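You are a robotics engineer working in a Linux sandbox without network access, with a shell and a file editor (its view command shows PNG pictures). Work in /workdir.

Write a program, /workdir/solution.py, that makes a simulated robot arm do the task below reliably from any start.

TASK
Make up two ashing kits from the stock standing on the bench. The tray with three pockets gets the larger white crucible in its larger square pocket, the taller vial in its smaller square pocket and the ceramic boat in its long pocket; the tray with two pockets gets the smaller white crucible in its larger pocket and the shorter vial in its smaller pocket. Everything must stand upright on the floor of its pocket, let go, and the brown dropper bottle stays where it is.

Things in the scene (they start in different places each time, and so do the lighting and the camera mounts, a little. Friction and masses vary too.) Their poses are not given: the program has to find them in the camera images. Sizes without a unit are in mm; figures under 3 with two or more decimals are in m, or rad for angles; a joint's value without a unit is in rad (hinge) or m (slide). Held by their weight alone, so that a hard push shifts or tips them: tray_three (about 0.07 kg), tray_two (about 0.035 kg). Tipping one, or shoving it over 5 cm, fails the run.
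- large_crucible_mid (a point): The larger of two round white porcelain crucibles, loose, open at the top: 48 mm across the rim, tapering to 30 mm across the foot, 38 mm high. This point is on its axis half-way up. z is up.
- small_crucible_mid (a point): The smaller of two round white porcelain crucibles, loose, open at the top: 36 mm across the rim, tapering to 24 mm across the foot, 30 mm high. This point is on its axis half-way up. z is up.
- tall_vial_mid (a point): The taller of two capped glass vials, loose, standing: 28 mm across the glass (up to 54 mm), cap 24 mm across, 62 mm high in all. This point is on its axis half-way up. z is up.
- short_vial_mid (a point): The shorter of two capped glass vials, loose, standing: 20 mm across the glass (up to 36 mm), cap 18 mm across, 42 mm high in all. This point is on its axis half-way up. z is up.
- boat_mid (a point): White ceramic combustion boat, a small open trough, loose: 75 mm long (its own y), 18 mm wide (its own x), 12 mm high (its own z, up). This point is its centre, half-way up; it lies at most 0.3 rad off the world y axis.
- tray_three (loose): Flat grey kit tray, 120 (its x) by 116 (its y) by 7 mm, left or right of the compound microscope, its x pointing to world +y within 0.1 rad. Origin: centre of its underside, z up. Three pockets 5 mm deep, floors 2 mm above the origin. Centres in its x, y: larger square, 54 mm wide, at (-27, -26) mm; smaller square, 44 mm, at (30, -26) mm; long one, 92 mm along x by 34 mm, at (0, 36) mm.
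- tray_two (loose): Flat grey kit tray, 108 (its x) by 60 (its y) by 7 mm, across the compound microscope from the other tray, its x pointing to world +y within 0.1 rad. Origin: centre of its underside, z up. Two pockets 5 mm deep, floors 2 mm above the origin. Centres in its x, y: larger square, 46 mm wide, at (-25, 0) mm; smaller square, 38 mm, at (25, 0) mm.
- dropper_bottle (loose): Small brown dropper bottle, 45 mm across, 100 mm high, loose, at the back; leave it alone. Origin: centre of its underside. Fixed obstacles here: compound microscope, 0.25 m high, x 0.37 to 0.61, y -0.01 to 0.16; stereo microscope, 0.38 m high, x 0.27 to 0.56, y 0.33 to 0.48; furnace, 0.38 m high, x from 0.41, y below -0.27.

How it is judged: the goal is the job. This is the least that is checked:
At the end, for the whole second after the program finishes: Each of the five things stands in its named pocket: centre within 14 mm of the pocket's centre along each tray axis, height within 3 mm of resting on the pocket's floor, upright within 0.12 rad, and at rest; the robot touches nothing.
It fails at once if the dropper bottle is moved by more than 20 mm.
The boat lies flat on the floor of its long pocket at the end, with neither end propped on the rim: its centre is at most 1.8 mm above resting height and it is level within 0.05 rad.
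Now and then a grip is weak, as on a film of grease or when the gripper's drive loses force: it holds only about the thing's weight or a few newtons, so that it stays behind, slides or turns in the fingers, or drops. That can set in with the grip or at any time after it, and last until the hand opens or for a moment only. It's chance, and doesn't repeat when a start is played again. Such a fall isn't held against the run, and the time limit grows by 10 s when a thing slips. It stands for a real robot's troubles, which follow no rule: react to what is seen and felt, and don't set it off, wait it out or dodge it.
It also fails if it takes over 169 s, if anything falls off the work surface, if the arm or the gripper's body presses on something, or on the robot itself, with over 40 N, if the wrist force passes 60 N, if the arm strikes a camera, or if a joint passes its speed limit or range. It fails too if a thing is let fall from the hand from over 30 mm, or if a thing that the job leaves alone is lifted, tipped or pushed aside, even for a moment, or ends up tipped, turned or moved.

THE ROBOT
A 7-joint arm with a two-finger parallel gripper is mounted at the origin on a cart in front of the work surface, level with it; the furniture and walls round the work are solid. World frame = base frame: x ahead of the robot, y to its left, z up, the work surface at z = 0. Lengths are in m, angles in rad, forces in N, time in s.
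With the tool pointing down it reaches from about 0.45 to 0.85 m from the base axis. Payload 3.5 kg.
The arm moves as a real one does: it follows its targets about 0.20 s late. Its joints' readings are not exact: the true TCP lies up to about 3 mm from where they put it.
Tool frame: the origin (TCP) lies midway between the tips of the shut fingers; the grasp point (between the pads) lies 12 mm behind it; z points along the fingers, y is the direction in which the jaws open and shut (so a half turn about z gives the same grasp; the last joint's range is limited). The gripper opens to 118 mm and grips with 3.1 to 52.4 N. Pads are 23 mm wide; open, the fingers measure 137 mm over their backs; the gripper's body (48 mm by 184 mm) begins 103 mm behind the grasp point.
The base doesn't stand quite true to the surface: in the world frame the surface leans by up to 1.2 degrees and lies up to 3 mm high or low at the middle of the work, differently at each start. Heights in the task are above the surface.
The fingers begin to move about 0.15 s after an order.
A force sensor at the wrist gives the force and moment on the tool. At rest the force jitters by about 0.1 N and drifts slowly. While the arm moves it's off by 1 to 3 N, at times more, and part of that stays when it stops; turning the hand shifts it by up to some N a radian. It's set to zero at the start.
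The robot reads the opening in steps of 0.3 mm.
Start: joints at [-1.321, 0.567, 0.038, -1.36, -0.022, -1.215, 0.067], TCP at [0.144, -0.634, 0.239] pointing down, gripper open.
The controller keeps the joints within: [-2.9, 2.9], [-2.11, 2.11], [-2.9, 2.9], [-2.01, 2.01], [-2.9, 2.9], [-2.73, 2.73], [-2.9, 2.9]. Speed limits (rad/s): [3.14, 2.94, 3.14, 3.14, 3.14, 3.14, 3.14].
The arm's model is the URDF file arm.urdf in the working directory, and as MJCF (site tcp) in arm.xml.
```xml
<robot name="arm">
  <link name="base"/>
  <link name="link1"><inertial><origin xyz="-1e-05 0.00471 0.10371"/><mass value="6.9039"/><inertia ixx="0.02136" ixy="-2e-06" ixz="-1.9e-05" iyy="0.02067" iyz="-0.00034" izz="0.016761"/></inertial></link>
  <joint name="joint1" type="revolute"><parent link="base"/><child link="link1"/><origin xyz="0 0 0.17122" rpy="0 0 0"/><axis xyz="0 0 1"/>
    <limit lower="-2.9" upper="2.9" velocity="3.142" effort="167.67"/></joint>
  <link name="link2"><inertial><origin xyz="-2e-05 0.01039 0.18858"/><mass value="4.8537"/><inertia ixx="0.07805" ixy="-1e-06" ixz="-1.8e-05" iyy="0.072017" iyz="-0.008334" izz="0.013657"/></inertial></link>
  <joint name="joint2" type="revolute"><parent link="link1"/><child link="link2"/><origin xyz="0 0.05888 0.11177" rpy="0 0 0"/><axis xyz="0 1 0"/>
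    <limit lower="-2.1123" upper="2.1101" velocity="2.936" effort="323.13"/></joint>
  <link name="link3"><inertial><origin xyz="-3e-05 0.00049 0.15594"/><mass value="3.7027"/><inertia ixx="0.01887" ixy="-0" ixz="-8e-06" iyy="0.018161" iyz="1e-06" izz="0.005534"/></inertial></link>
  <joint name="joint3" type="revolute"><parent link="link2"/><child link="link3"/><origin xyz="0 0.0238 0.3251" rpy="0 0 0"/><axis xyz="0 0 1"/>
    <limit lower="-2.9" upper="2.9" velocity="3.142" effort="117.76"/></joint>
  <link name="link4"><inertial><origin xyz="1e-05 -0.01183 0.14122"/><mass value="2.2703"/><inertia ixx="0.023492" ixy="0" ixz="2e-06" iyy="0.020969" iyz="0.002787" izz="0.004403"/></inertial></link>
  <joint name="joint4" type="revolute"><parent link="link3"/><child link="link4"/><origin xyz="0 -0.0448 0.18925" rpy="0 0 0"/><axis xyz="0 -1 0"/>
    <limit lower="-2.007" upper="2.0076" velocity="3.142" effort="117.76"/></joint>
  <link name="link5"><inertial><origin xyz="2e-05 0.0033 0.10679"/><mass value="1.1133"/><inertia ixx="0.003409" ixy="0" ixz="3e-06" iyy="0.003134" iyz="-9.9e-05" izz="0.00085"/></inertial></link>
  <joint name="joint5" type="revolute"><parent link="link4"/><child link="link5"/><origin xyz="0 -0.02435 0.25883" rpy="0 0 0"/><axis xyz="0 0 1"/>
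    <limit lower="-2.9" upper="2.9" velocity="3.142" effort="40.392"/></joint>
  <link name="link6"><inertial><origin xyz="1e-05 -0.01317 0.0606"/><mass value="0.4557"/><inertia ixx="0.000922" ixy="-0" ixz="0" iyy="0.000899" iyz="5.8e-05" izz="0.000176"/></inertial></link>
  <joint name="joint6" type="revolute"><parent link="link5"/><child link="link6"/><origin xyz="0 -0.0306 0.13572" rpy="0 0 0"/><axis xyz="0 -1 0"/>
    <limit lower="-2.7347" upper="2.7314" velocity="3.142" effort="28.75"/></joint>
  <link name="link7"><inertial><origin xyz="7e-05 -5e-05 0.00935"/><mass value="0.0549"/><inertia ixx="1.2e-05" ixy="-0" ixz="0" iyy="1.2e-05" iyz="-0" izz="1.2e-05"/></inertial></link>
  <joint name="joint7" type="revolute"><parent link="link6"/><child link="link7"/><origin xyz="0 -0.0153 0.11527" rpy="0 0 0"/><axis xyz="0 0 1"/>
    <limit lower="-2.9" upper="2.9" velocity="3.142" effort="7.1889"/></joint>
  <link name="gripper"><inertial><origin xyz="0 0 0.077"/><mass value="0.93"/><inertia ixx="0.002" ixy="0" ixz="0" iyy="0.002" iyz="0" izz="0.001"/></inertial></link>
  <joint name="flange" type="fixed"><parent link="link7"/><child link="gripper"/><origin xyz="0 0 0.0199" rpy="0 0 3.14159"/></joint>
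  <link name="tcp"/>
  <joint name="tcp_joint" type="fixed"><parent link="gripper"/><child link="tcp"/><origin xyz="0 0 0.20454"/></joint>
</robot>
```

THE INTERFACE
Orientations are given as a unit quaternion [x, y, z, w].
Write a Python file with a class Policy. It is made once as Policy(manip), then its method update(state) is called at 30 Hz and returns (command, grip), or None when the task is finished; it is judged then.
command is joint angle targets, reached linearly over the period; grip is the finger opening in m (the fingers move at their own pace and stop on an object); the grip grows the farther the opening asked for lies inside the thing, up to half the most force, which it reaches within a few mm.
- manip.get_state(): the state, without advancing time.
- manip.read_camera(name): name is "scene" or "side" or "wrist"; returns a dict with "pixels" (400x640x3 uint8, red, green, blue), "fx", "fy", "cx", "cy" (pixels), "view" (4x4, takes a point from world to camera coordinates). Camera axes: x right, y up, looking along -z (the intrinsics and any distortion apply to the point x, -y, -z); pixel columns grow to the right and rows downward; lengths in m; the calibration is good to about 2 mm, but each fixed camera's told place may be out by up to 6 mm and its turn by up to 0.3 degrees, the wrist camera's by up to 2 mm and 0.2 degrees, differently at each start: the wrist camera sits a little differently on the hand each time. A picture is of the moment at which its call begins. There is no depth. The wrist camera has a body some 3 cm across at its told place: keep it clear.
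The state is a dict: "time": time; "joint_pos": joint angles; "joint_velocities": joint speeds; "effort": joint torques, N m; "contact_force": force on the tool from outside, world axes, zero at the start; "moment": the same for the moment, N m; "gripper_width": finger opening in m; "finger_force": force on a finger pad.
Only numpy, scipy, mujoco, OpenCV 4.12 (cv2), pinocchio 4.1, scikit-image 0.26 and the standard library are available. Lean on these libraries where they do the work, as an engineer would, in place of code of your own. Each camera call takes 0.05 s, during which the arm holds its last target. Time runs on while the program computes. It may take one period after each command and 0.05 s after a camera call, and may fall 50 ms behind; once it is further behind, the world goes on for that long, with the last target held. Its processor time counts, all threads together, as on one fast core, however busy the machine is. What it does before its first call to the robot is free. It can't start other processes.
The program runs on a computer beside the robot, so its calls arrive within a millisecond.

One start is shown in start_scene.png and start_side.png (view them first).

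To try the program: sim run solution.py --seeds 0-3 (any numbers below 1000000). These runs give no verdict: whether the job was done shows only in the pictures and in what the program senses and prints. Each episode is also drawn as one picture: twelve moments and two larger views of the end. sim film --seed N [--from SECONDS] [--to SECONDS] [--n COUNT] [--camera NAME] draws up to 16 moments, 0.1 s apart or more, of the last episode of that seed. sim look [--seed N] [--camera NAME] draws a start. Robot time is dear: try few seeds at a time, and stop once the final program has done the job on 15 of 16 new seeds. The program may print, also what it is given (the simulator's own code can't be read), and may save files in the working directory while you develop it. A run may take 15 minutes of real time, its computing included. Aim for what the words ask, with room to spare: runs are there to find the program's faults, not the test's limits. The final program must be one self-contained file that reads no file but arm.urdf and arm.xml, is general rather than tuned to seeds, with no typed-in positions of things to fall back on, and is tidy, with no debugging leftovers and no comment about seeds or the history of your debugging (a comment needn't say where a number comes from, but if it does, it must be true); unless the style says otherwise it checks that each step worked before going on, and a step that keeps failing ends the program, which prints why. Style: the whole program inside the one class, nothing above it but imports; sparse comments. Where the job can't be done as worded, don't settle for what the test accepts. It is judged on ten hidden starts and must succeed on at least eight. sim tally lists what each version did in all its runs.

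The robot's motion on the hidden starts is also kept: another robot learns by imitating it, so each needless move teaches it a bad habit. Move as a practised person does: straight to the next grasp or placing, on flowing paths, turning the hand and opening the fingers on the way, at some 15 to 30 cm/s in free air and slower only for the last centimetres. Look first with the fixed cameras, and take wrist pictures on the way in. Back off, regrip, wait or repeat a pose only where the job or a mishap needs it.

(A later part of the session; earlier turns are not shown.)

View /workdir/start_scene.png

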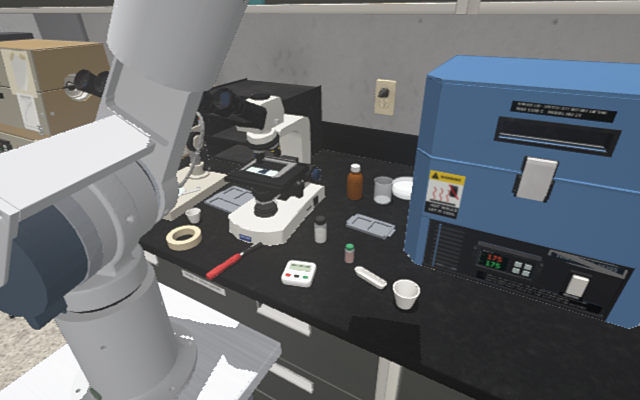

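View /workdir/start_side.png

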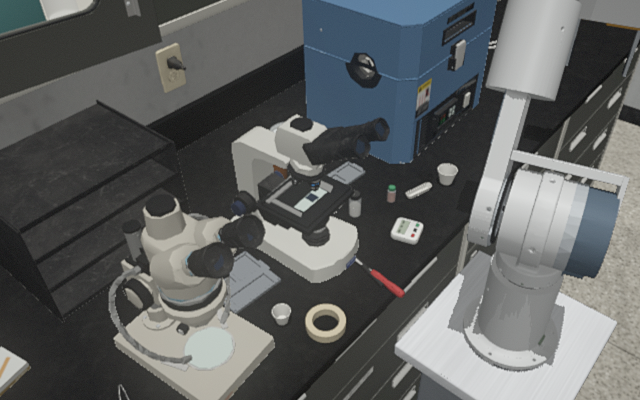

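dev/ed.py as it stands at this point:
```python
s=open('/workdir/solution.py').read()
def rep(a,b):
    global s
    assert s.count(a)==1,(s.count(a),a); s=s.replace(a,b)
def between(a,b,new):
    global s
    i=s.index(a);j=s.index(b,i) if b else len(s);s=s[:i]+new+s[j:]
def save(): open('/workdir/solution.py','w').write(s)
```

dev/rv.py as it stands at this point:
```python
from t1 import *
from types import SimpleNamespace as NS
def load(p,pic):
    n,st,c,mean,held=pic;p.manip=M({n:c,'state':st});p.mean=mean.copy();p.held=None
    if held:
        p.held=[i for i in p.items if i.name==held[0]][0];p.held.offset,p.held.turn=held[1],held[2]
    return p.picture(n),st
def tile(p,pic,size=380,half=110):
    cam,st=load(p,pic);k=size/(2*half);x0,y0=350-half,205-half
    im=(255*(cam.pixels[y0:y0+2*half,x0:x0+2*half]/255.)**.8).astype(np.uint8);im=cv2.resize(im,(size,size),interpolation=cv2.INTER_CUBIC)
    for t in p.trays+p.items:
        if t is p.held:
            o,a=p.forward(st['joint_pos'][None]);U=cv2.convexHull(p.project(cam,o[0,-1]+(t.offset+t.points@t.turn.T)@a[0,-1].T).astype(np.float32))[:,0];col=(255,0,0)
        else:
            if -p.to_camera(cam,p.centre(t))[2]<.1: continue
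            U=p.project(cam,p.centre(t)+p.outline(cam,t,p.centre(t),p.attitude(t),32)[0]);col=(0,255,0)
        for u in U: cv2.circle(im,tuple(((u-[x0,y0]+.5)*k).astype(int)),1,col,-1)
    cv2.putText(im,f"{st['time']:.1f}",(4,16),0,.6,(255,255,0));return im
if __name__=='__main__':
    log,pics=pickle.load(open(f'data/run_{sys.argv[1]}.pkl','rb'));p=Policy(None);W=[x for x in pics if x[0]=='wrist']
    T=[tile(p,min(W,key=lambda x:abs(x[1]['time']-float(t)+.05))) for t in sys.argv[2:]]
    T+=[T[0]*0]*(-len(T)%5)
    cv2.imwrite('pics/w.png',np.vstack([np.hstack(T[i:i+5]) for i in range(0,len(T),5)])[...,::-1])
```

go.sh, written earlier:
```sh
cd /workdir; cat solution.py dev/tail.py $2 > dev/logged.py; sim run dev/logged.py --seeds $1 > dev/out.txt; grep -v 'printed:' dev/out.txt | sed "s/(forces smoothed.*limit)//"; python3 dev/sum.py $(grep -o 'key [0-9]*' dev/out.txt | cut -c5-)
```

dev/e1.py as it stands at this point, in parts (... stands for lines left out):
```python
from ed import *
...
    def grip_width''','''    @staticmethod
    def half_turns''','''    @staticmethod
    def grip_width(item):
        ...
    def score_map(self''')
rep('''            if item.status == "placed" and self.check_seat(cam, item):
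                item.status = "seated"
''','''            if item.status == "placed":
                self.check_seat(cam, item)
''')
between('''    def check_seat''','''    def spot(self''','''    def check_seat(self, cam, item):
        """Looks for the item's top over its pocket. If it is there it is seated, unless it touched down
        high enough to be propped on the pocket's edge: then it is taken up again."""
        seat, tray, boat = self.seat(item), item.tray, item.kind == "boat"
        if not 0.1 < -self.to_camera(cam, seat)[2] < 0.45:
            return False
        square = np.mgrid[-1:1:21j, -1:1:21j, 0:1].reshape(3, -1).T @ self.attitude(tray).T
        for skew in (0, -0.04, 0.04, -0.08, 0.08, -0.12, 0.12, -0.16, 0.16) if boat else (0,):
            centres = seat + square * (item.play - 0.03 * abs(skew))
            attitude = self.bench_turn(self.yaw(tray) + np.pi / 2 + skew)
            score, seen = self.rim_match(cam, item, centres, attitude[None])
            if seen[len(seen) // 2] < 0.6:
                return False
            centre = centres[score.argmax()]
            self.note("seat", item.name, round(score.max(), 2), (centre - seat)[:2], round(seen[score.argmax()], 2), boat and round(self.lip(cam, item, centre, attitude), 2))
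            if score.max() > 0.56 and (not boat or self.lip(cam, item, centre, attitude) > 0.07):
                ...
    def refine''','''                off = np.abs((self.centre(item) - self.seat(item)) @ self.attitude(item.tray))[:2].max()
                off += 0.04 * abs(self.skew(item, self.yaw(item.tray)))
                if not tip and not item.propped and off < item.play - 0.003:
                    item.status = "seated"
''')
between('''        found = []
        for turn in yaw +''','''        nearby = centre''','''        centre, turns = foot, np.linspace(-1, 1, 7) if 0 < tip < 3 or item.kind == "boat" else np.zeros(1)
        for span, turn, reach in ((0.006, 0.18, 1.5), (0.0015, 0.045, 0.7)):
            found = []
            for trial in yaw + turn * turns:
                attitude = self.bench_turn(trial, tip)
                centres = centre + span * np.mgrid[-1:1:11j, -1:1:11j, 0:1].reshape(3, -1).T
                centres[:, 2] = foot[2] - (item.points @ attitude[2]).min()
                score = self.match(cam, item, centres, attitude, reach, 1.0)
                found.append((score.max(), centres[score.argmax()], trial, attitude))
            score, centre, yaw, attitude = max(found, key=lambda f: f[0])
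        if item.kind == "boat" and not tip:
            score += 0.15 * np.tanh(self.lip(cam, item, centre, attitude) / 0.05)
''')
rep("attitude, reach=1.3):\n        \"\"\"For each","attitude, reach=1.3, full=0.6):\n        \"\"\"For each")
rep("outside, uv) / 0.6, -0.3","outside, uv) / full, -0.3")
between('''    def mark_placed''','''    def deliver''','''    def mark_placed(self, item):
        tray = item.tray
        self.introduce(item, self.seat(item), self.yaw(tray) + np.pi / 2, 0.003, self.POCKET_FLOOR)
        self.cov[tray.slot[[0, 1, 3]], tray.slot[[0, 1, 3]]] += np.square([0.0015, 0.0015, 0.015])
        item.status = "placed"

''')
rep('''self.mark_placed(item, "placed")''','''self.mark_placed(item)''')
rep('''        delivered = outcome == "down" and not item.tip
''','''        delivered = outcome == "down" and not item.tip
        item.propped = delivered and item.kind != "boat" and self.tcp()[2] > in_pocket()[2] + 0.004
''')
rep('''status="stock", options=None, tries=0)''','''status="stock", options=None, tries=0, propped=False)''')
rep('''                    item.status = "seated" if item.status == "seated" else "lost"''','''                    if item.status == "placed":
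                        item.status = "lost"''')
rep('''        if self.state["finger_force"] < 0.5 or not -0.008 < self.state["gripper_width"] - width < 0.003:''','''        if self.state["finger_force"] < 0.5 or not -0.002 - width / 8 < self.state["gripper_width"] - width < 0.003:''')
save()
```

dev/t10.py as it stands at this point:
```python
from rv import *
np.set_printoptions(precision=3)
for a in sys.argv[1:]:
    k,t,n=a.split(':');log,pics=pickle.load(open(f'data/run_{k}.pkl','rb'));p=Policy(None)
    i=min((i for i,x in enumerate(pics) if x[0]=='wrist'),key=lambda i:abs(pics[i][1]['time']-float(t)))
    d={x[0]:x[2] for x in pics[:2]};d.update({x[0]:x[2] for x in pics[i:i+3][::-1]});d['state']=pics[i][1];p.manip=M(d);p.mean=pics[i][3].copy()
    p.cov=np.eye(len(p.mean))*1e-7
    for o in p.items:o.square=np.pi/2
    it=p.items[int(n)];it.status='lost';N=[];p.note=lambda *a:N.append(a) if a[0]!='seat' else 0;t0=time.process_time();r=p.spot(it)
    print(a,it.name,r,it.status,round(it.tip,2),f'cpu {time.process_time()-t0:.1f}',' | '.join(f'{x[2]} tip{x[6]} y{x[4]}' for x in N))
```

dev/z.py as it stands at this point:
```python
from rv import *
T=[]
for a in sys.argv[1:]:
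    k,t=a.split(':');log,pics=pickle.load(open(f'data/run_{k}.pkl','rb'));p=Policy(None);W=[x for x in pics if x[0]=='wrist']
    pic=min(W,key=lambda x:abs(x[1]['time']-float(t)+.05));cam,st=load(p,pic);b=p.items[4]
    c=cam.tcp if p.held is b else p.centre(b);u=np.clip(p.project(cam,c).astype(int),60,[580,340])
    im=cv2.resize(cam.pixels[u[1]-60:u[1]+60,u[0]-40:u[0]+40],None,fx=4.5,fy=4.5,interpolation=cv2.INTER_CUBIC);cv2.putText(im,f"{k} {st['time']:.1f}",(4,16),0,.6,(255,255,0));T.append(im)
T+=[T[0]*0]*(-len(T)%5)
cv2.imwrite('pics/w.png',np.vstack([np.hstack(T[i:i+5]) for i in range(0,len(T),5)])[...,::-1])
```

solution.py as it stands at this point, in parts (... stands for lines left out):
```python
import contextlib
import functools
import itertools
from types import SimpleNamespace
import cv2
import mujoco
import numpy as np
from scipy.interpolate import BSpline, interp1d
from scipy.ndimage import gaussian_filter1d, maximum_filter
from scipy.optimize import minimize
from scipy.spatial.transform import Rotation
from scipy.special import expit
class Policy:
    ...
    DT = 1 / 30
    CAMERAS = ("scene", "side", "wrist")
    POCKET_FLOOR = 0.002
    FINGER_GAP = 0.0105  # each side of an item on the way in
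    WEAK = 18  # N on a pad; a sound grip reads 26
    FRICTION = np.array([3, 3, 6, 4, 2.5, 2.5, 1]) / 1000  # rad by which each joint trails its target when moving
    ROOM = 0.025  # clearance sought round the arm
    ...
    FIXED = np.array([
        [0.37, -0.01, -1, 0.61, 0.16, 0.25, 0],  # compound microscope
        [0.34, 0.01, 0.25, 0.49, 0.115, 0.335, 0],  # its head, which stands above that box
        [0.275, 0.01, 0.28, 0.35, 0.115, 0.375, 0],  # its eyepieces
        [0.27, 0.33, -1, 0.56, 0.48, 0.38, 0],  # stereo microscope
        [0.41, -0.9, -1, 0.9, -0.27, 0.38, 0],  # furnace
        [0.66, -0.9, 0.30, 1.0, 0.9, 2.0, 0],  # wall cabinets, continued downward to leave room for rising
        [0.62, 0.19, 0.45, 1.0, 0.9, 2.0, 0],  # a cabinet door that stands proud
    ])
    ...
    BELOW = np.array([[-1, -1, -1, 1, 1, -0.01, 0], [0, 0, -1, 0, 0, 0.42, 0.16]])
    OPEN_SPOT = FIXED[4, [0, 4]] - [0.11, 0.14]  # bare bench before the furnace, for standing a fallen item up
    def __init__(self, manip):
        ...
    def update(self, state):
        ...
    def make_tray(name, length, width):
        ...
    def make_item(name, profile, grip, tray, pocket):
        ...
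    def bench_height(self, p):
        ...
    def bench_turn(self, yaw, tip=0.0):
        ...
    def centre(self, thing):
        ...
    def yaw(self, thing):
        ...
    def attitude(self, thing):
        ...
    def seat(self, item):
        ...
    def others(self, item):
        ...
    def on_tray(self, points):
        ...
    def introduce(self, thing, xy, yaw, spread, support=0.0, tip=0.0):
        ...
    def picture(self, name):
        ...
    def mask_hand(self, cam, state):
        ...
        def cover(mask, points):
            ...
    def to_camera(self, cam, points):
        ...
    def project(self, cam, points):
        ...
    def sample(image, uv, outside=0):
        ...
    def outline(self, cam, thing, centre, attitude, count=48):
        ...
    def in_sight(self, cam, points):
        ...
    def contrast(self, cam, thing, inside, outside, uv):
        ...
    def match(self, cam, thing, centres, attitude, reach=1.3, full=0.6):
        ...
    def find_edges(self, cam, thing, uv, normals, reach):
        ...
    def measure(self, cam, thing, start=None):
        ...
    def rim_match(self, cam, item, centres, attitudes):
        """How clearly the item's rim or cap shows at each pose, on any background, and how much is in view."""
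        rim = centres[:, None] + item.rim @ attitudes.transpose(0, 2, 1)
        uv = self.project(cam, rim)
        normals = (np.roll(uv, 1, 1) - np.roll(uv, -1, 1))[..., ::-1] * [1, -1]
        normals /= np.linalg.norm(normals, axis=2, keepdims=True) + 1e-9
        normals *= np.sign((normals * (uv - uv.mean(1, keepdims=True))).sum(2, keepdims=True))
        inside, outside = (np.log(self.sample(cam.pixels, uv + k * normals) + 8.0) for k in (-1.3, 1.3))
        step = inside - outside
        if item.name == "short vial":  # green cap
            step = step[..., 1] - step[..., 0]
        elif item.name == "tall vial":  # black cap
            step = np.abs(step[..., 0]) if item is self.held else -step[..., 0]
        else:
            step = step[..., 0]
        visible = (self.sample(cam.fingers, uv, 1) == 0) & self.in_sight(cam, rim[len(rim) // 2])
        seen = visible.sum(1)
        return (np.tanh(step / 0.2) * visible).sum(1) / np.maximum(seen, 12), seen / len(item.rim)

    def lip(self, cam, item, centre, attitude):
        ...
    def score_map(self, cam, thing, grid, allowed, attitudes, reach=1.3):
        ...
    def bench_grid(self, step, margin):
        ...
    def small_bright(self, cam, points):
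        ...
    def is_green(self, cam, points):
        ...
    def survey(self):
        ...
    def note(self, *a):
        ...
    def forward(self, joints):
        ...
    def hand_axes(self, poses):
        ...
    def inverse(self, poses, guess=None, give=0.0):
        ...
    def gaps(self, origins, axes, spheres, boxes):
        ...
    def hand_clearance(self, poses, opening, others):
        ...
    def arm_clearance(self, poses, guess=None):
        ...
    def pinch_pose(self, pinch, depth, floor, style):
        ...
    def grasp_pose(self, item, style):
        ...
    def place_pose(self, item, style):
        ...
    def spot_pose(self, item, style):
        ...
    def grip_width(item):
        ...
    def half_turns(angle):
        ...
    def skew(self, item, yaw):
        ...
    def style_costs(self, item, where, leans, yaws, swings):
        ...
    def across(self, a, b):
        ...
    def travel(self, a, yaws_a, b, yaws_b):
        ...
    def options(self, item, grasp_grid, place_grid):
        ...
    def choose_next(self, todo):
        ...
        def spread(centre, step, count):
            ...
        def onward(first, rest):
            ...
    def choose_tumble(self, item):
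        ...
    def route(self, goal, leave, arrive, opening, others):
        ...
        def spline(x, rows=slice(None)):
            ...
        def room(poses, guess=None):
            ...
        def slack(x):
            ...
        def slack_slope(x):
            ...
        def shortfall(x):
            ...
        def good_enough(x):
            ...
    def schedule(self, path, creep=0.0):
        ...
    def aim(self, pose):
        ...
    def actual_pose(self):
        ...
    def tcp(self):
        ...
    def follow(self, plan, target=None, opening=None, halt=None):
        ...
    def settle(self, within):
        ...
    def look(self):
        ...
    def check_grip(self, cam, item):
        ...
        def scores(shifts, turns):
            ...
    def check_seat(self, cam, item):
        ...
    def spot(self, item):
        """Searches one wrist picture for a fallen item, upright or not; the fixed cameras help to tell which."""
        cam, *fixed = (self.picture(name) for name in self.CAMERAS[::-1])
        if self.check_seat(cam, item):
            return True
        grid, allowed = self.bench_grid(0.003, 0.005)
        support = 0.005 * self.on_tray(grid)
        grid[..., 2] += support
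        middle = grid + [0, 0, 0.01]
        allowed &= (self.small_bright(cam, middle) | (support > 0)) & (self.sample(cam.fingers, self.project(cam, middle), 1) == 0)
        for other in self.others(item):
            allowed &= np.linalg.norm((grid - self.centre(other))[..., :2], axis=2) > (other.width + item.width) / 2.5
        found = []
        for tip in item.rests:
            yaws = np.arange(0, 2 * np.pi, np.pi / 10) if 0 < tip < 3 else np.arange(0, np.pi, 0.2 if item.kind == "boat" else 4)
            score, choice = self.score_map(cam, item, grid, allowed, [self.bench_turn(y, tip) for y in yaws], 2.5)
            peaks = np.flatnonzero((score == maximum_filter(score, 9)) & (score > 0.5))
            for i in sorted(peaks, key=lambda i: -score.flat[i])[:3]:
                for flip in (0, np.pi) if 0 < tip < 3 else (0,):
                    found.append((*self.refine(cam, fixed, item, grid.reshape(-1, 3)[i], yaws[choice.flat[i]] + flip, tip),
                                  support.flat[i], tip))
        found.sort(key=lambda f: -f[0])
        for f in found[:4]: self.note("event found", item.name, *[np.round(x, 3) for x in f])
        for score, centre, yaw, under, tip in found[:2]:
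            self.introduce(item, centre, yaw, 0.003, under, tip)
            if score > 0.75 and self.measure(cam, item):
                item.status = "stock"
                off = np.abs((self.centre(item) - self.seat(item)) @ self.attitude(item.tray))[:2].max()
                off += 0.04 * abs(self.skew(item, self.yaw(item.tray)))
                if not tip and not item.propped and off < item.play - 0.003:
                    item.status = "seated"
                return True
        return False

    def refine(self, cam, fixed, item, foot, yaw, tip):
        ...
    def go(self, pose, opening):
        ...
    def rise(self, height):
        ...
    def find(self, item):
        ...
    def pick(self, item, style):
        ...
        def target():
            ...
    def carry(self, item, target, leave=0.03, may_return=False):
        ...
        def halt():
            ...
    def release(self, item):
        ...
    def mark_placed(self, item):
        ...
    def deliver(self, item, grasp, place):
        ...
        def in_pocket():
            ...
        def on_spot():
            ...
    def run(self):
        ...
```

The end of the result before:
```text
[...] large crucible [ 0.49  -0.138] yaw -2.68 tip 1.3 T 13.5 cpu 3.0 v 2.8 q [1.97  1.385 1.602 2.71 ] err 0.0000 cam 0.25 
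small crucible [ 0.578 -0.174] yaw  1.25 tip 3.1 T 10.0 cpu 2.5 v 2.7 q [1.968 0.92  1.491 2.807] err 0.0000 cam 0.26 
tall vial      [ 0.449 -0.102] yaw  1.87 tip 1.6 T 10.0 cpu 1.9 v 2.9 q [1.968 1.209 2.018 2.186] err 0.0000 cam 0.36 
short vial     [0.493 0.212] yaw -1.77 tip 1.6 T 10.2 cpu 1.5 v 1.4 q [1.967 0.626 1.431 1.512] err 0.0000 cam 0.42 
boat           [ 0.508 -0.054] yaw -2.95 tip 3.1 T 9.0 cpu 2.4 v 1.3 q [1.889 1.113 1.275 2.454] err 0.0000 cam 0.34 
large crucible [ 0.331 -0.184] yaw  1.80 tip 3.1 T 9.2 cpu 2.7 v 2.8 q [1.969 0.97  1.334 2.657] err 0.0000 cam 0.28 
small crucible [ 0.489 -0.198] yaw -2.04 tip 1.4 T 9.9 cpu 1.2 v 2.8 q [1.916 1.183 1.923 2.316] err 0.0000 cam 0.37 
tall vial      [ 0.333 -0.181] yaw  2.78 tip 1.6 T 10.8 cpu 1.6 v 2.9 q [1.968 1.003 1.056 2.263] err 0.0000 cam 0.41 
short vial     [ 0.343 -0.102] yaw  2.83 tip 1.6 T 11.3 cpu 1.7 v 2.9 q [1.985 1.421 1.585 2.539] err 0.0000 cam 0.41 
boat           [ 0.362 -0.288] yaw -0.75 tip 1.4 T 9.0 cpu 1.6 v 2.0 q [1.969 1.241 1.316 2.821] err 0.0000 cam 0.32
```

```bash
cd /workdir && export OMP_NUM_THREADS=1; cat > dev/e1.py <<'E'
from ed import *
rep('''        if item.kind == "boat" and not tip:
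            score +=''','''        score = (score + self.match(cam, item, centre[None], attitude)[0]) / 2 - 0.3 * (tip == item.ruled_out)
        if item.kind == "boat" and not tip:
            score +=''')
rep("if score > 0.75 and self.measure","if score > 0.66 and self.measure")
rep("propped=False)","propped=False, ruled_out=None)")
rep('''        if self.state["finger_force"] < 0.5 or not -0.002 - width / 8 < self.state["gripper_width"] - width < 0.003:
            self.opening = opening
''','''        felt, fits = self.state["finger_force"] > 0.5, -0.002 - width / 8 < self.state["gripper_width"] - width < 0.003
        item.ruled_out = item.tip if item.kind == "boat" and not fits else None
        if not (felt and fits):
            self.opening = opening
''')
save()
E
python3 dev/e1.py; python3 dev/t10.py 80142:36.62:4 80142:37.48:4 80142:43.9:4 80142:44.3:4 80142:56.1:4 92035:35.9:4  80142:17.9:0  85060:15.5:3 80142:52.7:2
cat > dev/t11.py <<'E'
from rv import *
import re
R={}
for k in (80142,92035,68458,85060,84723,64822,55990,83028):
    log,pics=pickle.load(open(f'data/run_{k}.pkl','rb'));p=Policy(None)
    T={i.name:max([l[0]['time'] for l in log if l[3]==i.name],default=1e9) for i in p.items}
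    for pic in pics[2:]:
        if pic[0]!='wrist':continue
        for it in p.items:
            cam,st=load(p,pic)
            if p.held is it:continue
            N=[];p.note=lambda *a:N.append(a);p.check_seat(cam,it)
            if N:
                b=max(N,key=lambda a:a[2]+a[5]);R.setdefault((it.name,'side' if k==80142 and it.kind=='boat' and st['time']>T[it.name] else st['time']>T[it.name]),[]).append((round(float(b[2]),2),float(b[5])))
for k,v in sorted(R.items(),key=str):
    v.sort(key=sum,reverse=k[1] is not True);print(k,len(v),[x if k[0]=='boat' else x[0] for x in v[:14]])
E
python3 dev/t11.py
```

```text
80142:36.62:4 boat True stock 1.37 cpu 0.8 1.067 tip1.365 y3.217 | 0.936 tip3.142 y0.06 | 0.757 tip0 y0.045 | 0.639 tip1.365 y6.358
80142:37.48:4 boat True stock 1.37 cpu 0.7 0.823 tip1.365 y3.217 | 0.696 tip3.142 y0.075 | 0.549 tip0 y0.075 | 0.482 tip1.365 y1.96
80142:43.9:4 boat True stock 1.37 cpu 1.1 0.724 tip1.365 y3.082 | 0.715 tip0 y3.075 | 0.714 tip1.365 y3.082 | 0.602 tip1.365 y4.652
80142:44.3:4 boat False lost 0 cpu 1.3 0.592 tip1.365 y3.097 | 0.586 tip0 y-0.045 | 0.556 tip1.365 y-0.075 | 0.549 tip0 y-0.045
80142:56.1:4 boat True stock 3.14 cpu 1.3 0.723 tip3.142 y-0.06 | 0.709 tip1.365 y-0.03 | 0.652 tip1.365 y3.082 | 0.613 tip1.365 y-0.06
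92035:35.9:4 boat False lost 3.14 cpu 1.1 0.57 tip0 y0.045 | 0.501 tip3.142 y0.06 | 0.497 tip1.365 y3.187 | 0.491 tip1.365 y6.358
80142:17.9:0 large crucible True stock 0 cpu 0.5 0.9 tip0 y0.0 | 0.494 tip1.338 y1.631 | 0.394 tip1.338 y2.139 | 0.338 tip0 y0.0
85060:15.5:3 short vial True stock 0 cpu 0.3 0.942 tip0 y0.0 | 0.276 tip1.571 y8.991 | -0.119 tip1.571 y4.727 | -0.134 tip1.571 y7.869
80142:52.7:2 tall vial True stock 0 cpu 0.8 0.784 tip0 y0.0 | 0.382 tip1.571 y4.637 | 0.356 tip1.571 y1.496 | 0.313 tip1.571 y7.794
('boat', 'side') 14 [(0.84, -0.06), (0.8, -0.04), (0.6, 0.12), (0.74, -0.05), (0.53, 0.15), (0.63, 0.03), (0.66, -0.02), (0.58, -0.02), (0.59, -0.03), (0.57, -0.02), (0.57, -0.03), (0.65, -0.13), (0.61, -0.1), (0.43, 0.08)]
('boat', False) 56 [(0.53, 0.0), (0.54, -0.03), (0.43, 0.07), (0.5, 0.0), (0.52, -0.03), (0.49, -0.01), (0.44, 0.04), (0.46, -0.0), (0.5, -0.04), (0.46, -0.0), (0.39, 0.07), (0.47, -0.01), (0.48, -0.02), (0.47, -0.01)]
('boat', True) 57 [(0.33, 0.01), (0.3, 0.13), (0.41, 0.05), (0.55, -0.0), (0.46, 0.12), (0.63, -0.03), (0.62, -0.01), (0.63, -0.01), (0.53, 0.1), (0.56, 0.13), (0.51, 0.19), (0.53, 0.18), (0.62, 0.13), (0.63, 0.12)]
('large crucible', False) 36 [0.5, 0.48, 0.4, 0.4, 0.38, 0.34, 0.34, 0.34, 0.33, 0.33, 0.33, 0.32, 0.29, 0.29]
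('large crucible', True) 54 [0.47, 0.67, 0.68, 0.77, 0.78, 0.79, 0.83, 0.84, 0.85, 0.85, 0.86, 0.87, 0.87, 0.88]
('short vial', False) 43 [0.1, 0.1, 0.09, 0.08, 0.08, 0.08, 0.08, 0.08, 0.07, 0.07, 0.07, 0.07, 0.07, 0.07]
('short vial', True) 33 [0.53, 0.61, 0.62, 0.69, 0.71, 0.74, 0.78, 0.81, 0.81, 0.81, 0.82, 0.82, 0.82, 0.83]
('small crucible', False) 16 [0.7, 0.4, 0.4, 0.35, 0.34, 0.33, 0.32, 0.31, 0.31, 0.3, 0.3, 0.29, 0.29, 0.28]
('small crucible', True) 31 [0.44, 0.45, 0.53, 0.63, 0.65, 0.67, 0.68, 0.69, 0.71, 0.8, 0.81, 0.82, 0.82, 0.82]
('tall vial', False) 55 [0.53, 0.4, 0.36, 0.33, 0.31, 0.3, 0.29, 0.29, 0.28, 0.28, 0.28, 0.28, 0.27, 0.27]
('tall vial', True) 45 [0.36, 0.37, 0.38, 0.39, 0.4, 0.41, 0.43, 0.43, 0.45, 0.45, 0.46, 0.46, 0.47, 0.5]
```

```bash
cd /workdir && export OMP_NUM_THREADS=1; cat > dev/t12.py <<'E'
from rv import *
TT=[]
for k in (80142,92035,68458,85060,84723,64822,55990,83028):
    log,pics=pickle.load(open(f'data/run_{k}.pkl','rb'));p=Policy(None)
    T={i.name:max([l[0]['time'] for l in log if l[3]==i.name],default=1e9) for i in p.items}
    for pic in pics[2:]:
        if pic[0]!='wrist':continue
        for it in p.items[1:3]:
            cam,st=load(p,pic)
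            if p.held is it:continue
            N=[];p.note=lambda *a:N.append(a);p.check_seat(cam,it)
            if N and (N[0][2]>.52)!=(st['time']>T[it.name]):
                u=p.project(cam,p.seat(it)+[0,0,it.height/2]).astype(int);im=cv2.copyMakeBorder(cam.pixels,50,50,50,50,0)[u[1]:u[1]+100,u[0]:u[0]+100];im=cv2.resize(im,(270,270),interpolation=cv2.INTER_CUBIC)
                cv2.putText(im,f"{k} {st['time']:.1f} {it.name[:4]} {N[0][2]:.2f}",(4,16),0,.55,(255,255,0));TT.append(im)
TT+=[TT[0]*0]*(-len(TT)%7)
cv2.imwrite('pics/w.png',np.vstack([np.hstack(TT[i:i+7]) for i in range(0,len(TT),7)])[...,::-1])
E
python3 dev/t12.py
```

View /workdir/pics/w.png

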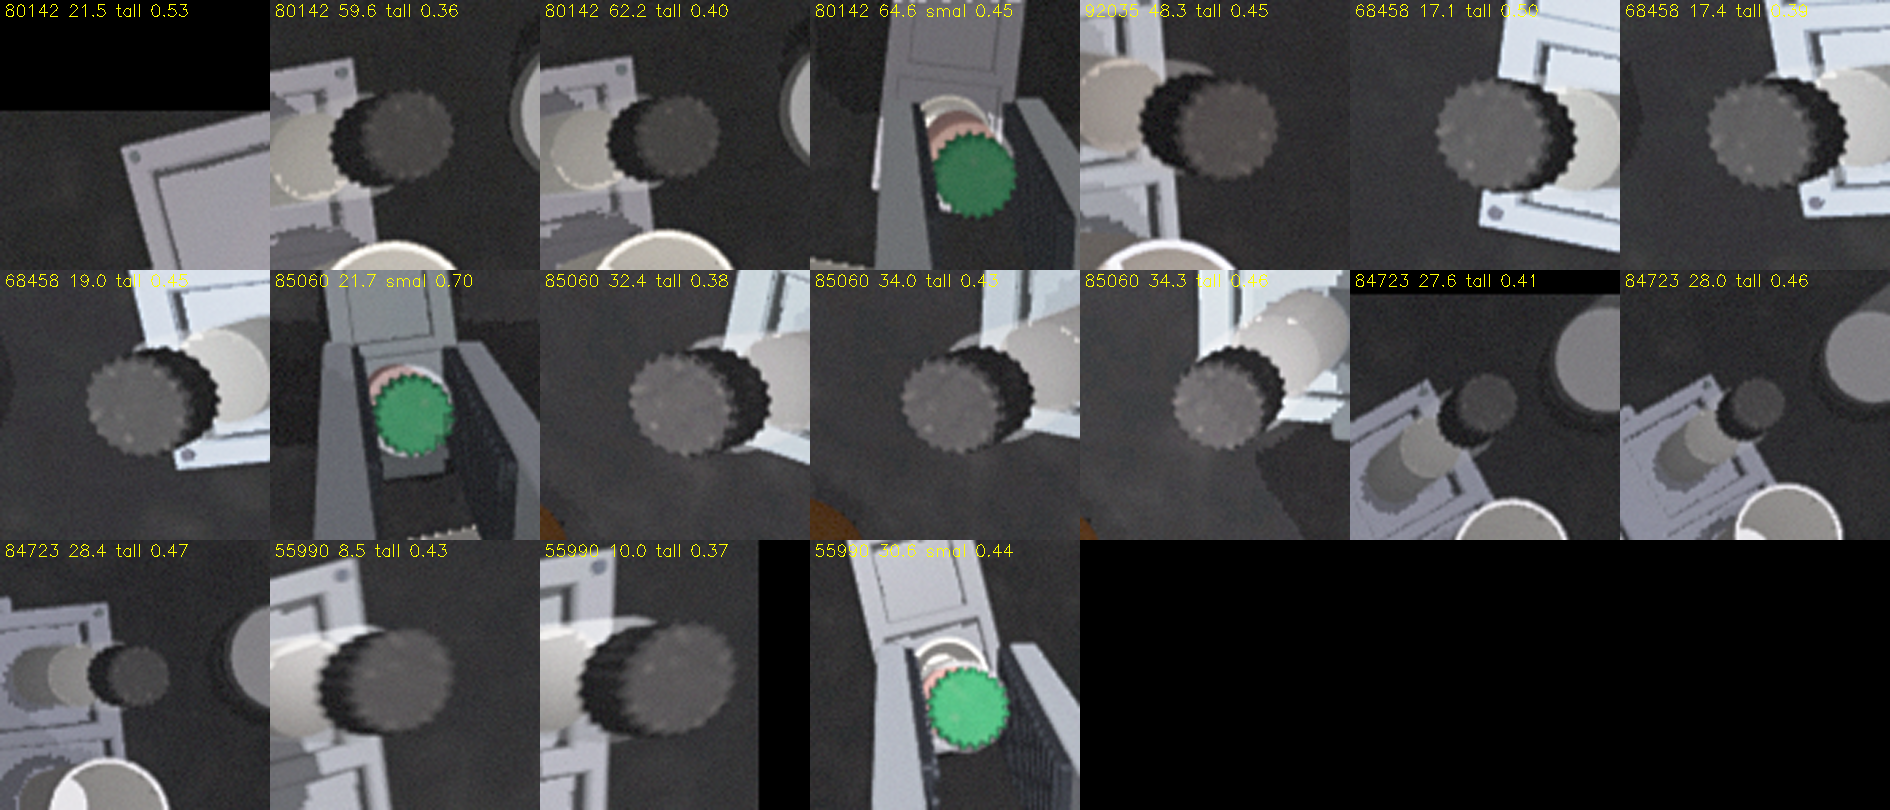

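```bash
cd /workdir && export OMP_NUM_THREADS=1; cat > dev/e1.py <<'E'
from ed import *
rep('''        visible = (self.sample(cam.fingers, uv, 1) == 0) & self.in_sight(cam, rim[''','''        mask = cam.hidden if self.held and self.held is not item else cam.fingers
        visible = (self.sample(mask, uv, 1) == 0) & self.in_sight(cam, rim[''')
rep("score.max() > 0.56","score.max() > 0.58")
save()
E
python3 dev/e1.py; cat > dev/edge.py <<'E'

Logged = Policy
class Policy(Logged):
    """Dev only: lets the boat go rolled, and sets other things down off their pockets."""
    def carry(s, item, target, leave=0.03, may_return=False):
        if item.tries == 1 and may_return and item.kind == 'boat':
            g = s.pose + [0, 0, 0.022, 0, 0, 0.11, 0]; up = s.pose + [0, 0, 0.015, 0, 0, 0, 0]; back = s.pose + [0, 0, 0.07, 0, 0, 0, 0]
            yield from s.follow(s.schedule(np.array([s.pose, up, g])))
            for _ in range(6): yield
            s.opening = item.width + 0.03; s.held = None
            for _ in range(15): yield
            yield from s.follow(s.schedule(np.linspace(g, back, 4)))
            return 'dropped'
        if item.tries == 1 and may_return and item.name in ('tall vial', 'large crucible'):
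            off = np.r_[s.attitude(item.tray) @ [0, item.play + 0.004, 0], 0, 0, 0, 0]
            return (yield from super().carry(item, lambda: target() + off, leave, may_return))
        return (yield from super().carry(item, target, leave, may_return))
E
sed -i 's/m=re.match.*/m=re.match(r"\\s*\\S+ seat ([a-z ]+) (\\S+) \\[\\s*(\\S+)\\s+(\\S+)\\s*\\]",l)/' dev/sum.py; time bash dev/go.sh 10,1 dev/edge.py
```

```text
seed 10: ran (57.43 s, 2.56 s of it while the program computed)
  peaks : {'wrist_N': 18.96, 'joint_speed': 0.55}
    Stopped: the tall vial was dropped and is not to be seen on the bench
    key 80142
seed 1: stopped at 56.57 s: the program stopped with an error, or used up its computing time (56.57 s, 2.02 s of it while the program computed)
  peaks : {'wrist_N': 22.29, 'joint_speed': 0.54}
    Traceback (most recent call last):
      File "/workdir/dev/logged.py", line 1105, in update
        pickle.dump((s.log, s.tap.pics), open(f'/workdir/data/run_{s.tap.key}.pkl', 'wb')); print('key', s.tap.key)
        ~~~~~~~~~~~^^^^^^^^^^^^^^^^^^^^^^^^^^^^^^^^^^^^^^^^^^^^^^^^^^^^^^^^^^^^^^^^^^^^^^^
    OSError: [Errno 27] File too large
    Stopped: the tall vial was dropped and is not to be seen on the bench
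seed 1 drawn, picture: /workdir/pics/film_34_1.png
seed 10 drawn, picture: /workdir/pics/film_34_10.png
2 run
== 80142
  3.70 placed large crucible False [-0.2101 -0.1163  0.0007] | F 4 pickF 4 minff 1.3 dw 0.3 
  3.70 event weak True [ 0.3462 -0.3065  0.0269]
  3.90 placed large crucible False [-0.0026  0.0025  0.0216] | F 2 pickF 4 minff 0.1 dw 4.4 
  3.90 event dropped True [ 0.3452 -0.3044  0.0461]
  5.40 event found large crucible 0.982 [ 0.342 -0.304  0.019] 0.0 0.0 0
  5.40 event found large crucible 0.475 [ 0.501 -0.139  0.024] 1.437 0.005 1.338
  5.40 event found large crucible 0.438 [ 0.501 -0.153  0.024] 1.332 0.005 1.338
  5.40 event found large crucible 0.36 [ 0.5   -0.157  0.024] 0.0 0.005 0
 10.57 placed large crucible False [0.0014 0.0004 0.0058] | F 19 pickF 3 minff 5.2 dw 1.2 0.87/0.93 0.84/0.9 0.85/0.85 0.69/0.76 0.68/0.68
 10.57 event down True [ 0.572  -0.1922  0.0316]
 17.68 placed small crucible False [-0.0001  0.0009 -0.0009] | F 11 pickF 4 minff 26.2 dw 0.0 1.0/1.0 0.38/0.5 0.74/0.74 1.0/1.0 0.49/0.63 0.86/0.86 0.61/0.64 0.6/0.61
 24.06 event found boat 1.233 [0.341 0.244 0.014] 0.125 0.0 0
 24.06 event found boat 0.854 [0.342 0.245 0.014] 0.125 0.0 3.142
 24.06 event found boat 0.77 [0.344 0.24  0.015] 3.232 0.0 1.365
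 24.06 event found boat 0.701 [0.344 0.243 0.015] 6.388 0.0 1.365
 27.11 event skew 0.02 0.0 0.93
 27.52 event skew -0.02 0.0 0.82
 29.76 placed boat False [-0.0001 -0.      0.0023] | F 19 pickF 3 minff 26.1 dw 0.0 1.0/1.0 1.0/1.0 0.94/0.94 0.87/0.87 0.83/0.84 0.81/0.81 0.75/0.75 0.91/0.91
 34.27 placed tall vial False [ 0.0006 -0.0004  0.0039] | F 15 pickF 5 minff 26.2 dw 0.0 0.67/0.76 0.69/0.72 0.86/0.86
 40.09 placed large crucible False [ 0.0001  0.0001 -0.0015] | F 7 pickF 3 minff 26.2 dw 0.0 0.92/0.92
 47.42 placed short vial False [-0.0001  0.0002 -0.003 ] | F 9 pickF 6 minff 26.2 dw 0.0 0.99/0.99 0.98/0.98 0.99/0.99 0.98/0.99 0.83/0.98 0.99/0.99 0.94/0.98 0.96/0.99
 49.20 event found tall vial 0.313 [0.475 0.254 0.042] 0.0 0.005 0
 49.20 event found tall vial 0.28 [0.516 0.268 0.024] 0.269 0.005 1.571
 49.20 event found tall vial 0.257 [0.479 0.248 0.025] 3.845 0.005 1.571
 49.20 event found tall vial 0.192 [0.498 0.256 0.041] 0.0 0.005 0
 49.73 event found tall vial 0.31 [0.475 0.254 0.042] 0.0 0.005 0
 49.73 event found tall vial 0.295 [0.479 0.247 0.025] 3.845 0.005 1.571
 49.73 event found tall vial 0.26 [0.516 0.268 0.024] 6.507 0.005 1.571
 49.73 event found tall vial 0.215 [0.523 0.22  0.024] 5.341 0.005 1.571
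 51.56 event found tall vial 0.39 [0.485 0.248 0.025] 3.127 0.005 1.571
 51.56 event found tall vial 0.384 [0.492 0.248 0.025] 6.283 0.005 1.571
 51.56 event found tall vial 0.361 [0.474 0.252 0.042] 0.0 0.005 0
 51.56 event found tall vial 0.275 [0.496 0.255 0.042] 0.0 0.005 0
 52.08 event found tall vial 0.384 [0.485 0.248 0.025] 3.142 0.005 1.571
 52.08 event found tall vial 0.377 [0.277 0.236 0.04 ] 0.0 0.0 0
 52.08 event found tall vial 0.364 [0.492 0.249 0.025] 6.298 0.005 1.571
 52.08 event found tall vial 0.342 [0.474 0.249 0.042] 0.0 0.005 0
 55.38 event found tall vial 0.475 [ 0.611 -0.13   0.014] 3.261 0.0 1.571
 55.38 event found tall vial 0.471 [ 0.612 -0.13   0.013] 0.134 0.0 1.571
 55.38 event found tall vial 0.414 [ 0.497 -0.173  0.037] 0.0 0.005 0
 55.38 event found tall vial 0.394 [ 0.502 -0.11   0.037] 0.0 0.005 0
 55.98 event found tall vial 0.477 [ 0.611 -0.13   0.014] 3.261 0.0 1.571
 55.98 event found tall vial 0.467 [ 0.613 -0.13   0.013] 0.134 0.0 1.571
 55.98 event found tall vial 0.424 [ 0.502 -0.11   0.037] 0.0 0.005 0
 55.98 event found tall vial 0.402 [ 0.497 -0.173  0.037] 0.0 0.005 0
   seats large crucible: n3 first0.58 min0.58 [7.8 7.9] small crucible: n1 first0.7 min0.7 [-1.3  2.1] boat: n1 first0.66 min0.66 [0. 0.] tall vial: n12 first0.39 min0.13 [-1.9 -5. ] short vial: n1 first0.9 min0.9 [-1.   1.7]

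real	3m57.266s
user	0m0.278s
sys	0m0.141s
```

View /workdir/pics/film_34_10.png

View /workdir/pics/film_34_1.png

```bash
cd /workdir; rm data/run_68459.pkl; grep -E 'event|placed|gripped' data/run_68459.txt | head -40; python3 dev/rv.py 80142 11.4 34 35.2 36 41 
```

View /workdir/pics/w.png

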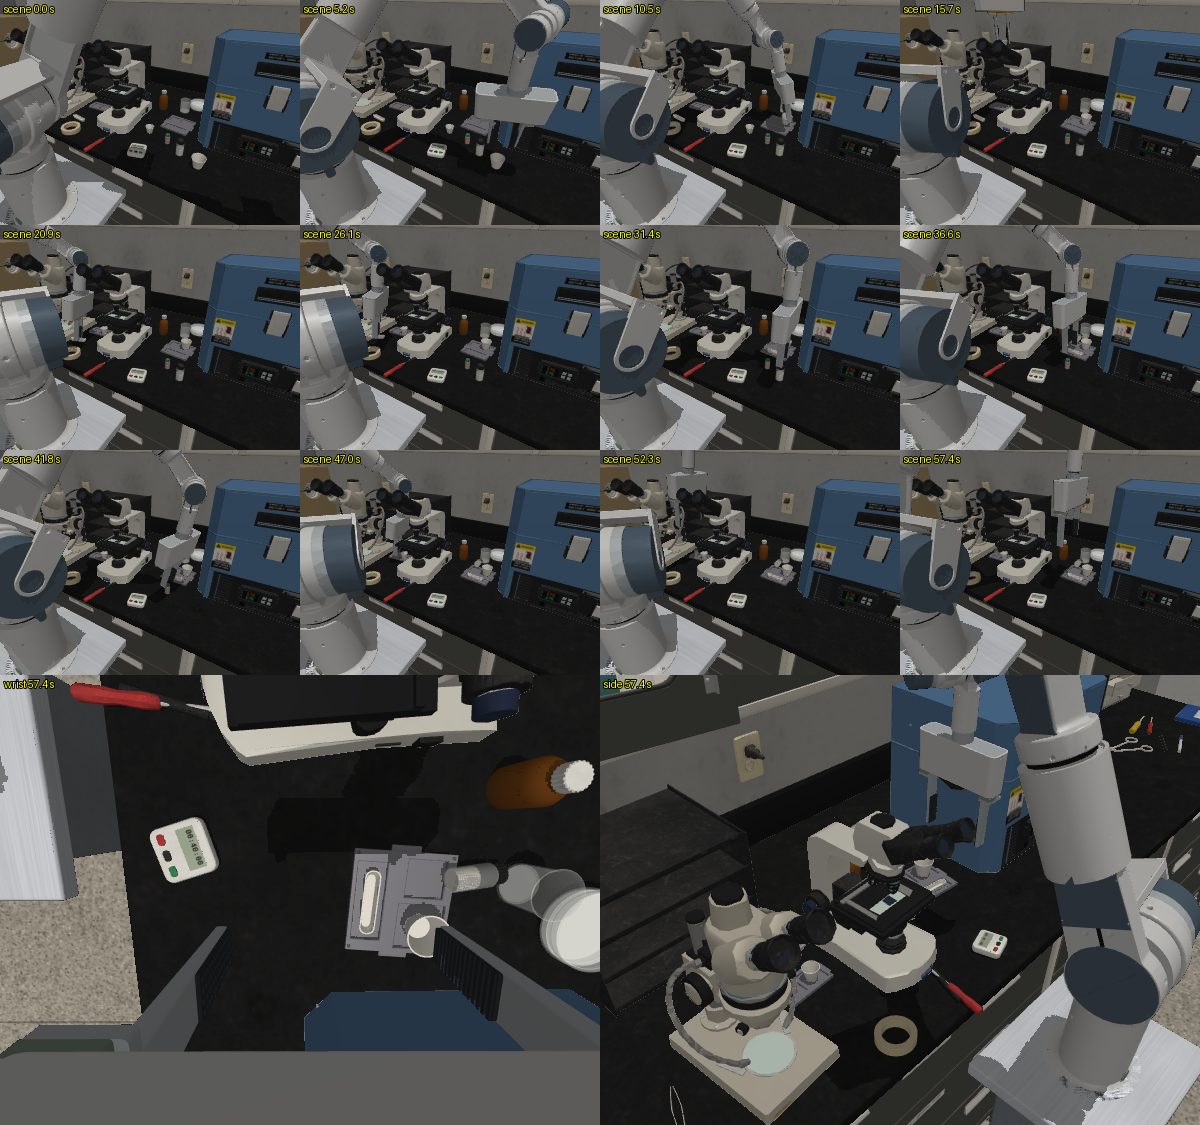

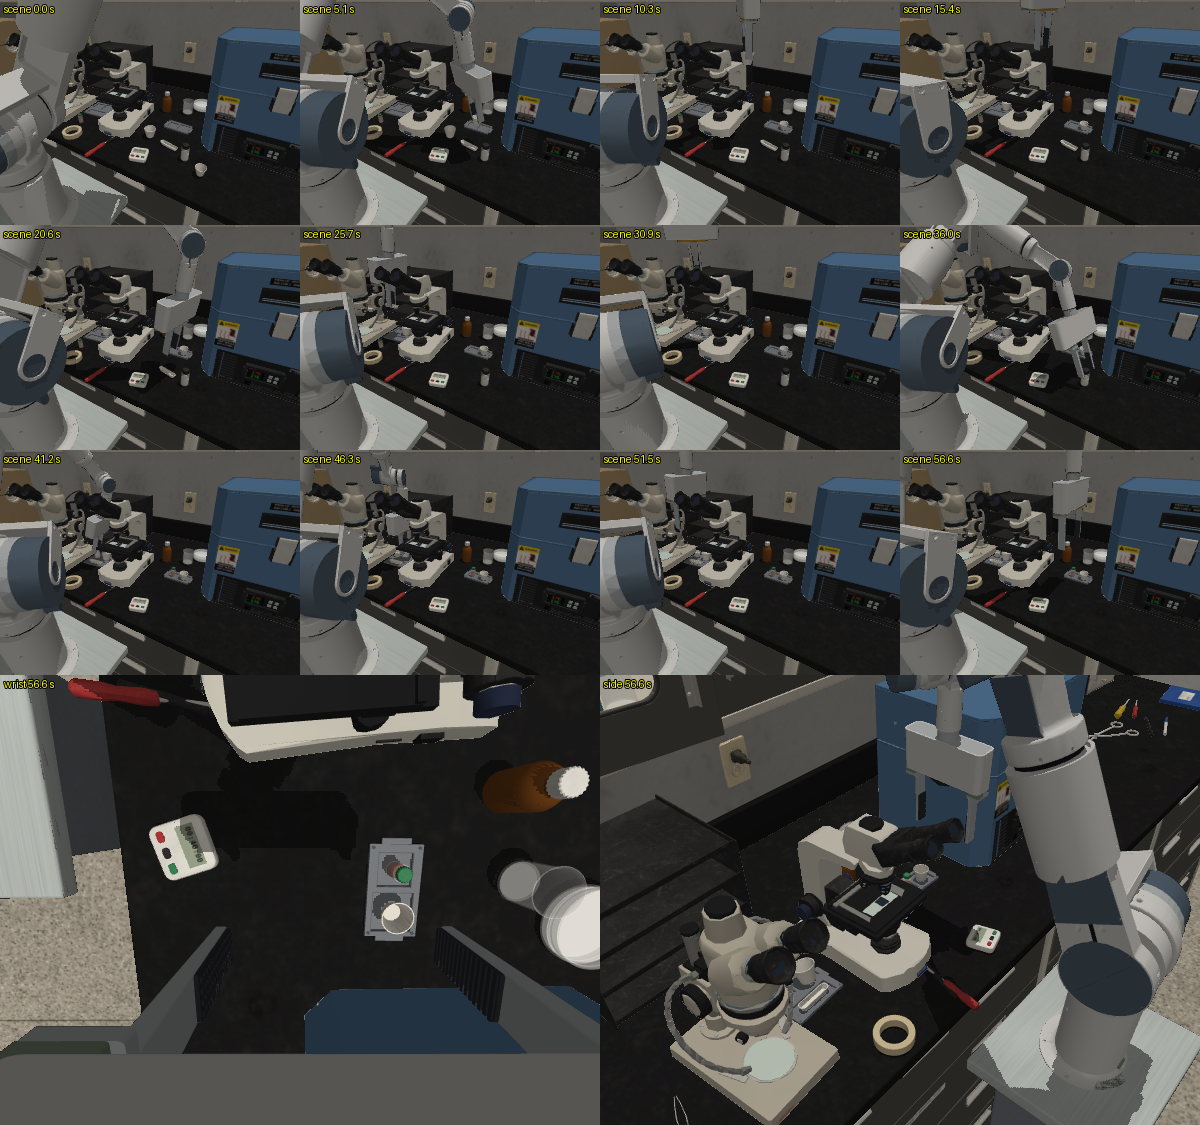

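```text
  3.33 gripped small crucible 0.033899000000000006 26.35507318424061
  6.42 placed small crucible False [-0.0003 -0.0001  0.0005] 0.033588 26.200320700882003
  8.84 gripped large crucible 0.046028000000000006 26.33952843141742
 12.94 placed large crucible False [ 0.0004 -0.0019  0.0052] 0.045717 26.200180681189522
 17.32 gripped boat 0.017105000000000002 26.236076319255517
 21.12 event found boat 1.189 [ 0.387 -0.166  0.01 ] 2.89 0.0 0
 21.12 event found boat 0.807 [ 0.388 -0.166  0.01 ] 2.89 0.0 3.142
 21.12 event found boat 0.746 [ 0.388 -0.17   0.011] 9.141 0.0 1.365
 21.12 event found boat 0.687 [ 0.39  -0.164  0.011] 6.014 0.0 1.365
 22.56 gripped boat 0.017105000000000002 26.020563718568024
 26.14 event skew -0.02 -0.001 0.97
 27.11 placed boat False [ 0.0001 -0.     -0.0005] 0.017105000000000002 25.916372303346108
 29.31 gripped short vial 0.018971000000000002 26.225844551227055
 33.96 placed short vial False [ 0.     -0.0002 -0.0003] 0.018971000000000002 26.211542084638495
 36.66 gripped tall vial 0.027057 26.229222792983364
 41.06 placed tall vial False [-0.0021 -0.0024  0.0073] 0.027057 26.20278946308872
 43.33 gripped large crucible 0.045095 27.00757222948596
 43.67 placed large crucible False [-0.0104 -0.0022  0.0002] 0.045406 5.189817767241038
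 43.67 event weak True [0.5033 0.2237 0.0264]
 47.55 placed large crucible False [ 0.     -0.0001  0.0018] 0.044784000000000004 26.205514066969045
 47.55 event down True [0.5036 0.224  0.0274]
 49.70 event found tall vial 0.458 [0.51 0.29 0.02] 3.74 0.005 1.571
 49.70 event found tall vial 0.361 [0.445 0.228 0.02 ] 4.802 0.005 1.571
 49.70 event found tall vial 0.307 [0.51  0.291 0.019] 6.867 0.005 1.571
 49.70 event found tall vial 0.304 [0.445 0.23  0.02 ] 7.944 0.005 1.571
 50.23 event found tall vial 0.444 [0.509 0.29  0.02 ] 3.74 0.005 1.571
 50.23 event found tall vial 0.326 [0.446 0.227 0.02 ] 4.802 0.005 1.571
 50.23 event found tall vial 0.301 [0.51  0.29  0.019] 6.882 0.005 1.571
 50.23 event found tall vial 0.271 [0.465 0.221 0.02 ] 3.277 0.005 1.571
 52.07 event found tall vial 0.5 [0.442 0.222 0.02 ] 4.802 0.005 1.571
 52.07 event found tall vial 0.378 [0.443 0.222 0.02 ] 7.959 0.005 1.571
 52.07 event found tall vial 0.343 [0.462 0.205 0.02 ] 0.075 0.005 1.571
 52.07 event found tall vial 0.336 [0.475 0.251 0.037] 0.0 0.005 0
 52.63 event found tall vial 0.469 [0.443 0.222 0.02 ] 4.802 0.005 1.571
 52.63 event found tall vial 0.415 [0.443 0.222 0.02 ] 7.959 0.005 1.571
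 52.63 event found tall vial 0.358 [0.462 0.205 0.02 ] 0.075 0.005 1.571
 52.63 event found tall vial 0.35 [0.474 0.25  0.037] 0.0 0.005 0
 55.88 event found tall vial 0.461 [ 0.517 -0.154  0.038] 0.0 0.005 0
 55.88 event found tall vial 0.412 [ 0.285 -0.104  0.019] 5.012 0.0 1.571
 55.88 event found tall vial 0.394 [ 0.285 -0.104  0.019] 1.87 0.0 1.571
```

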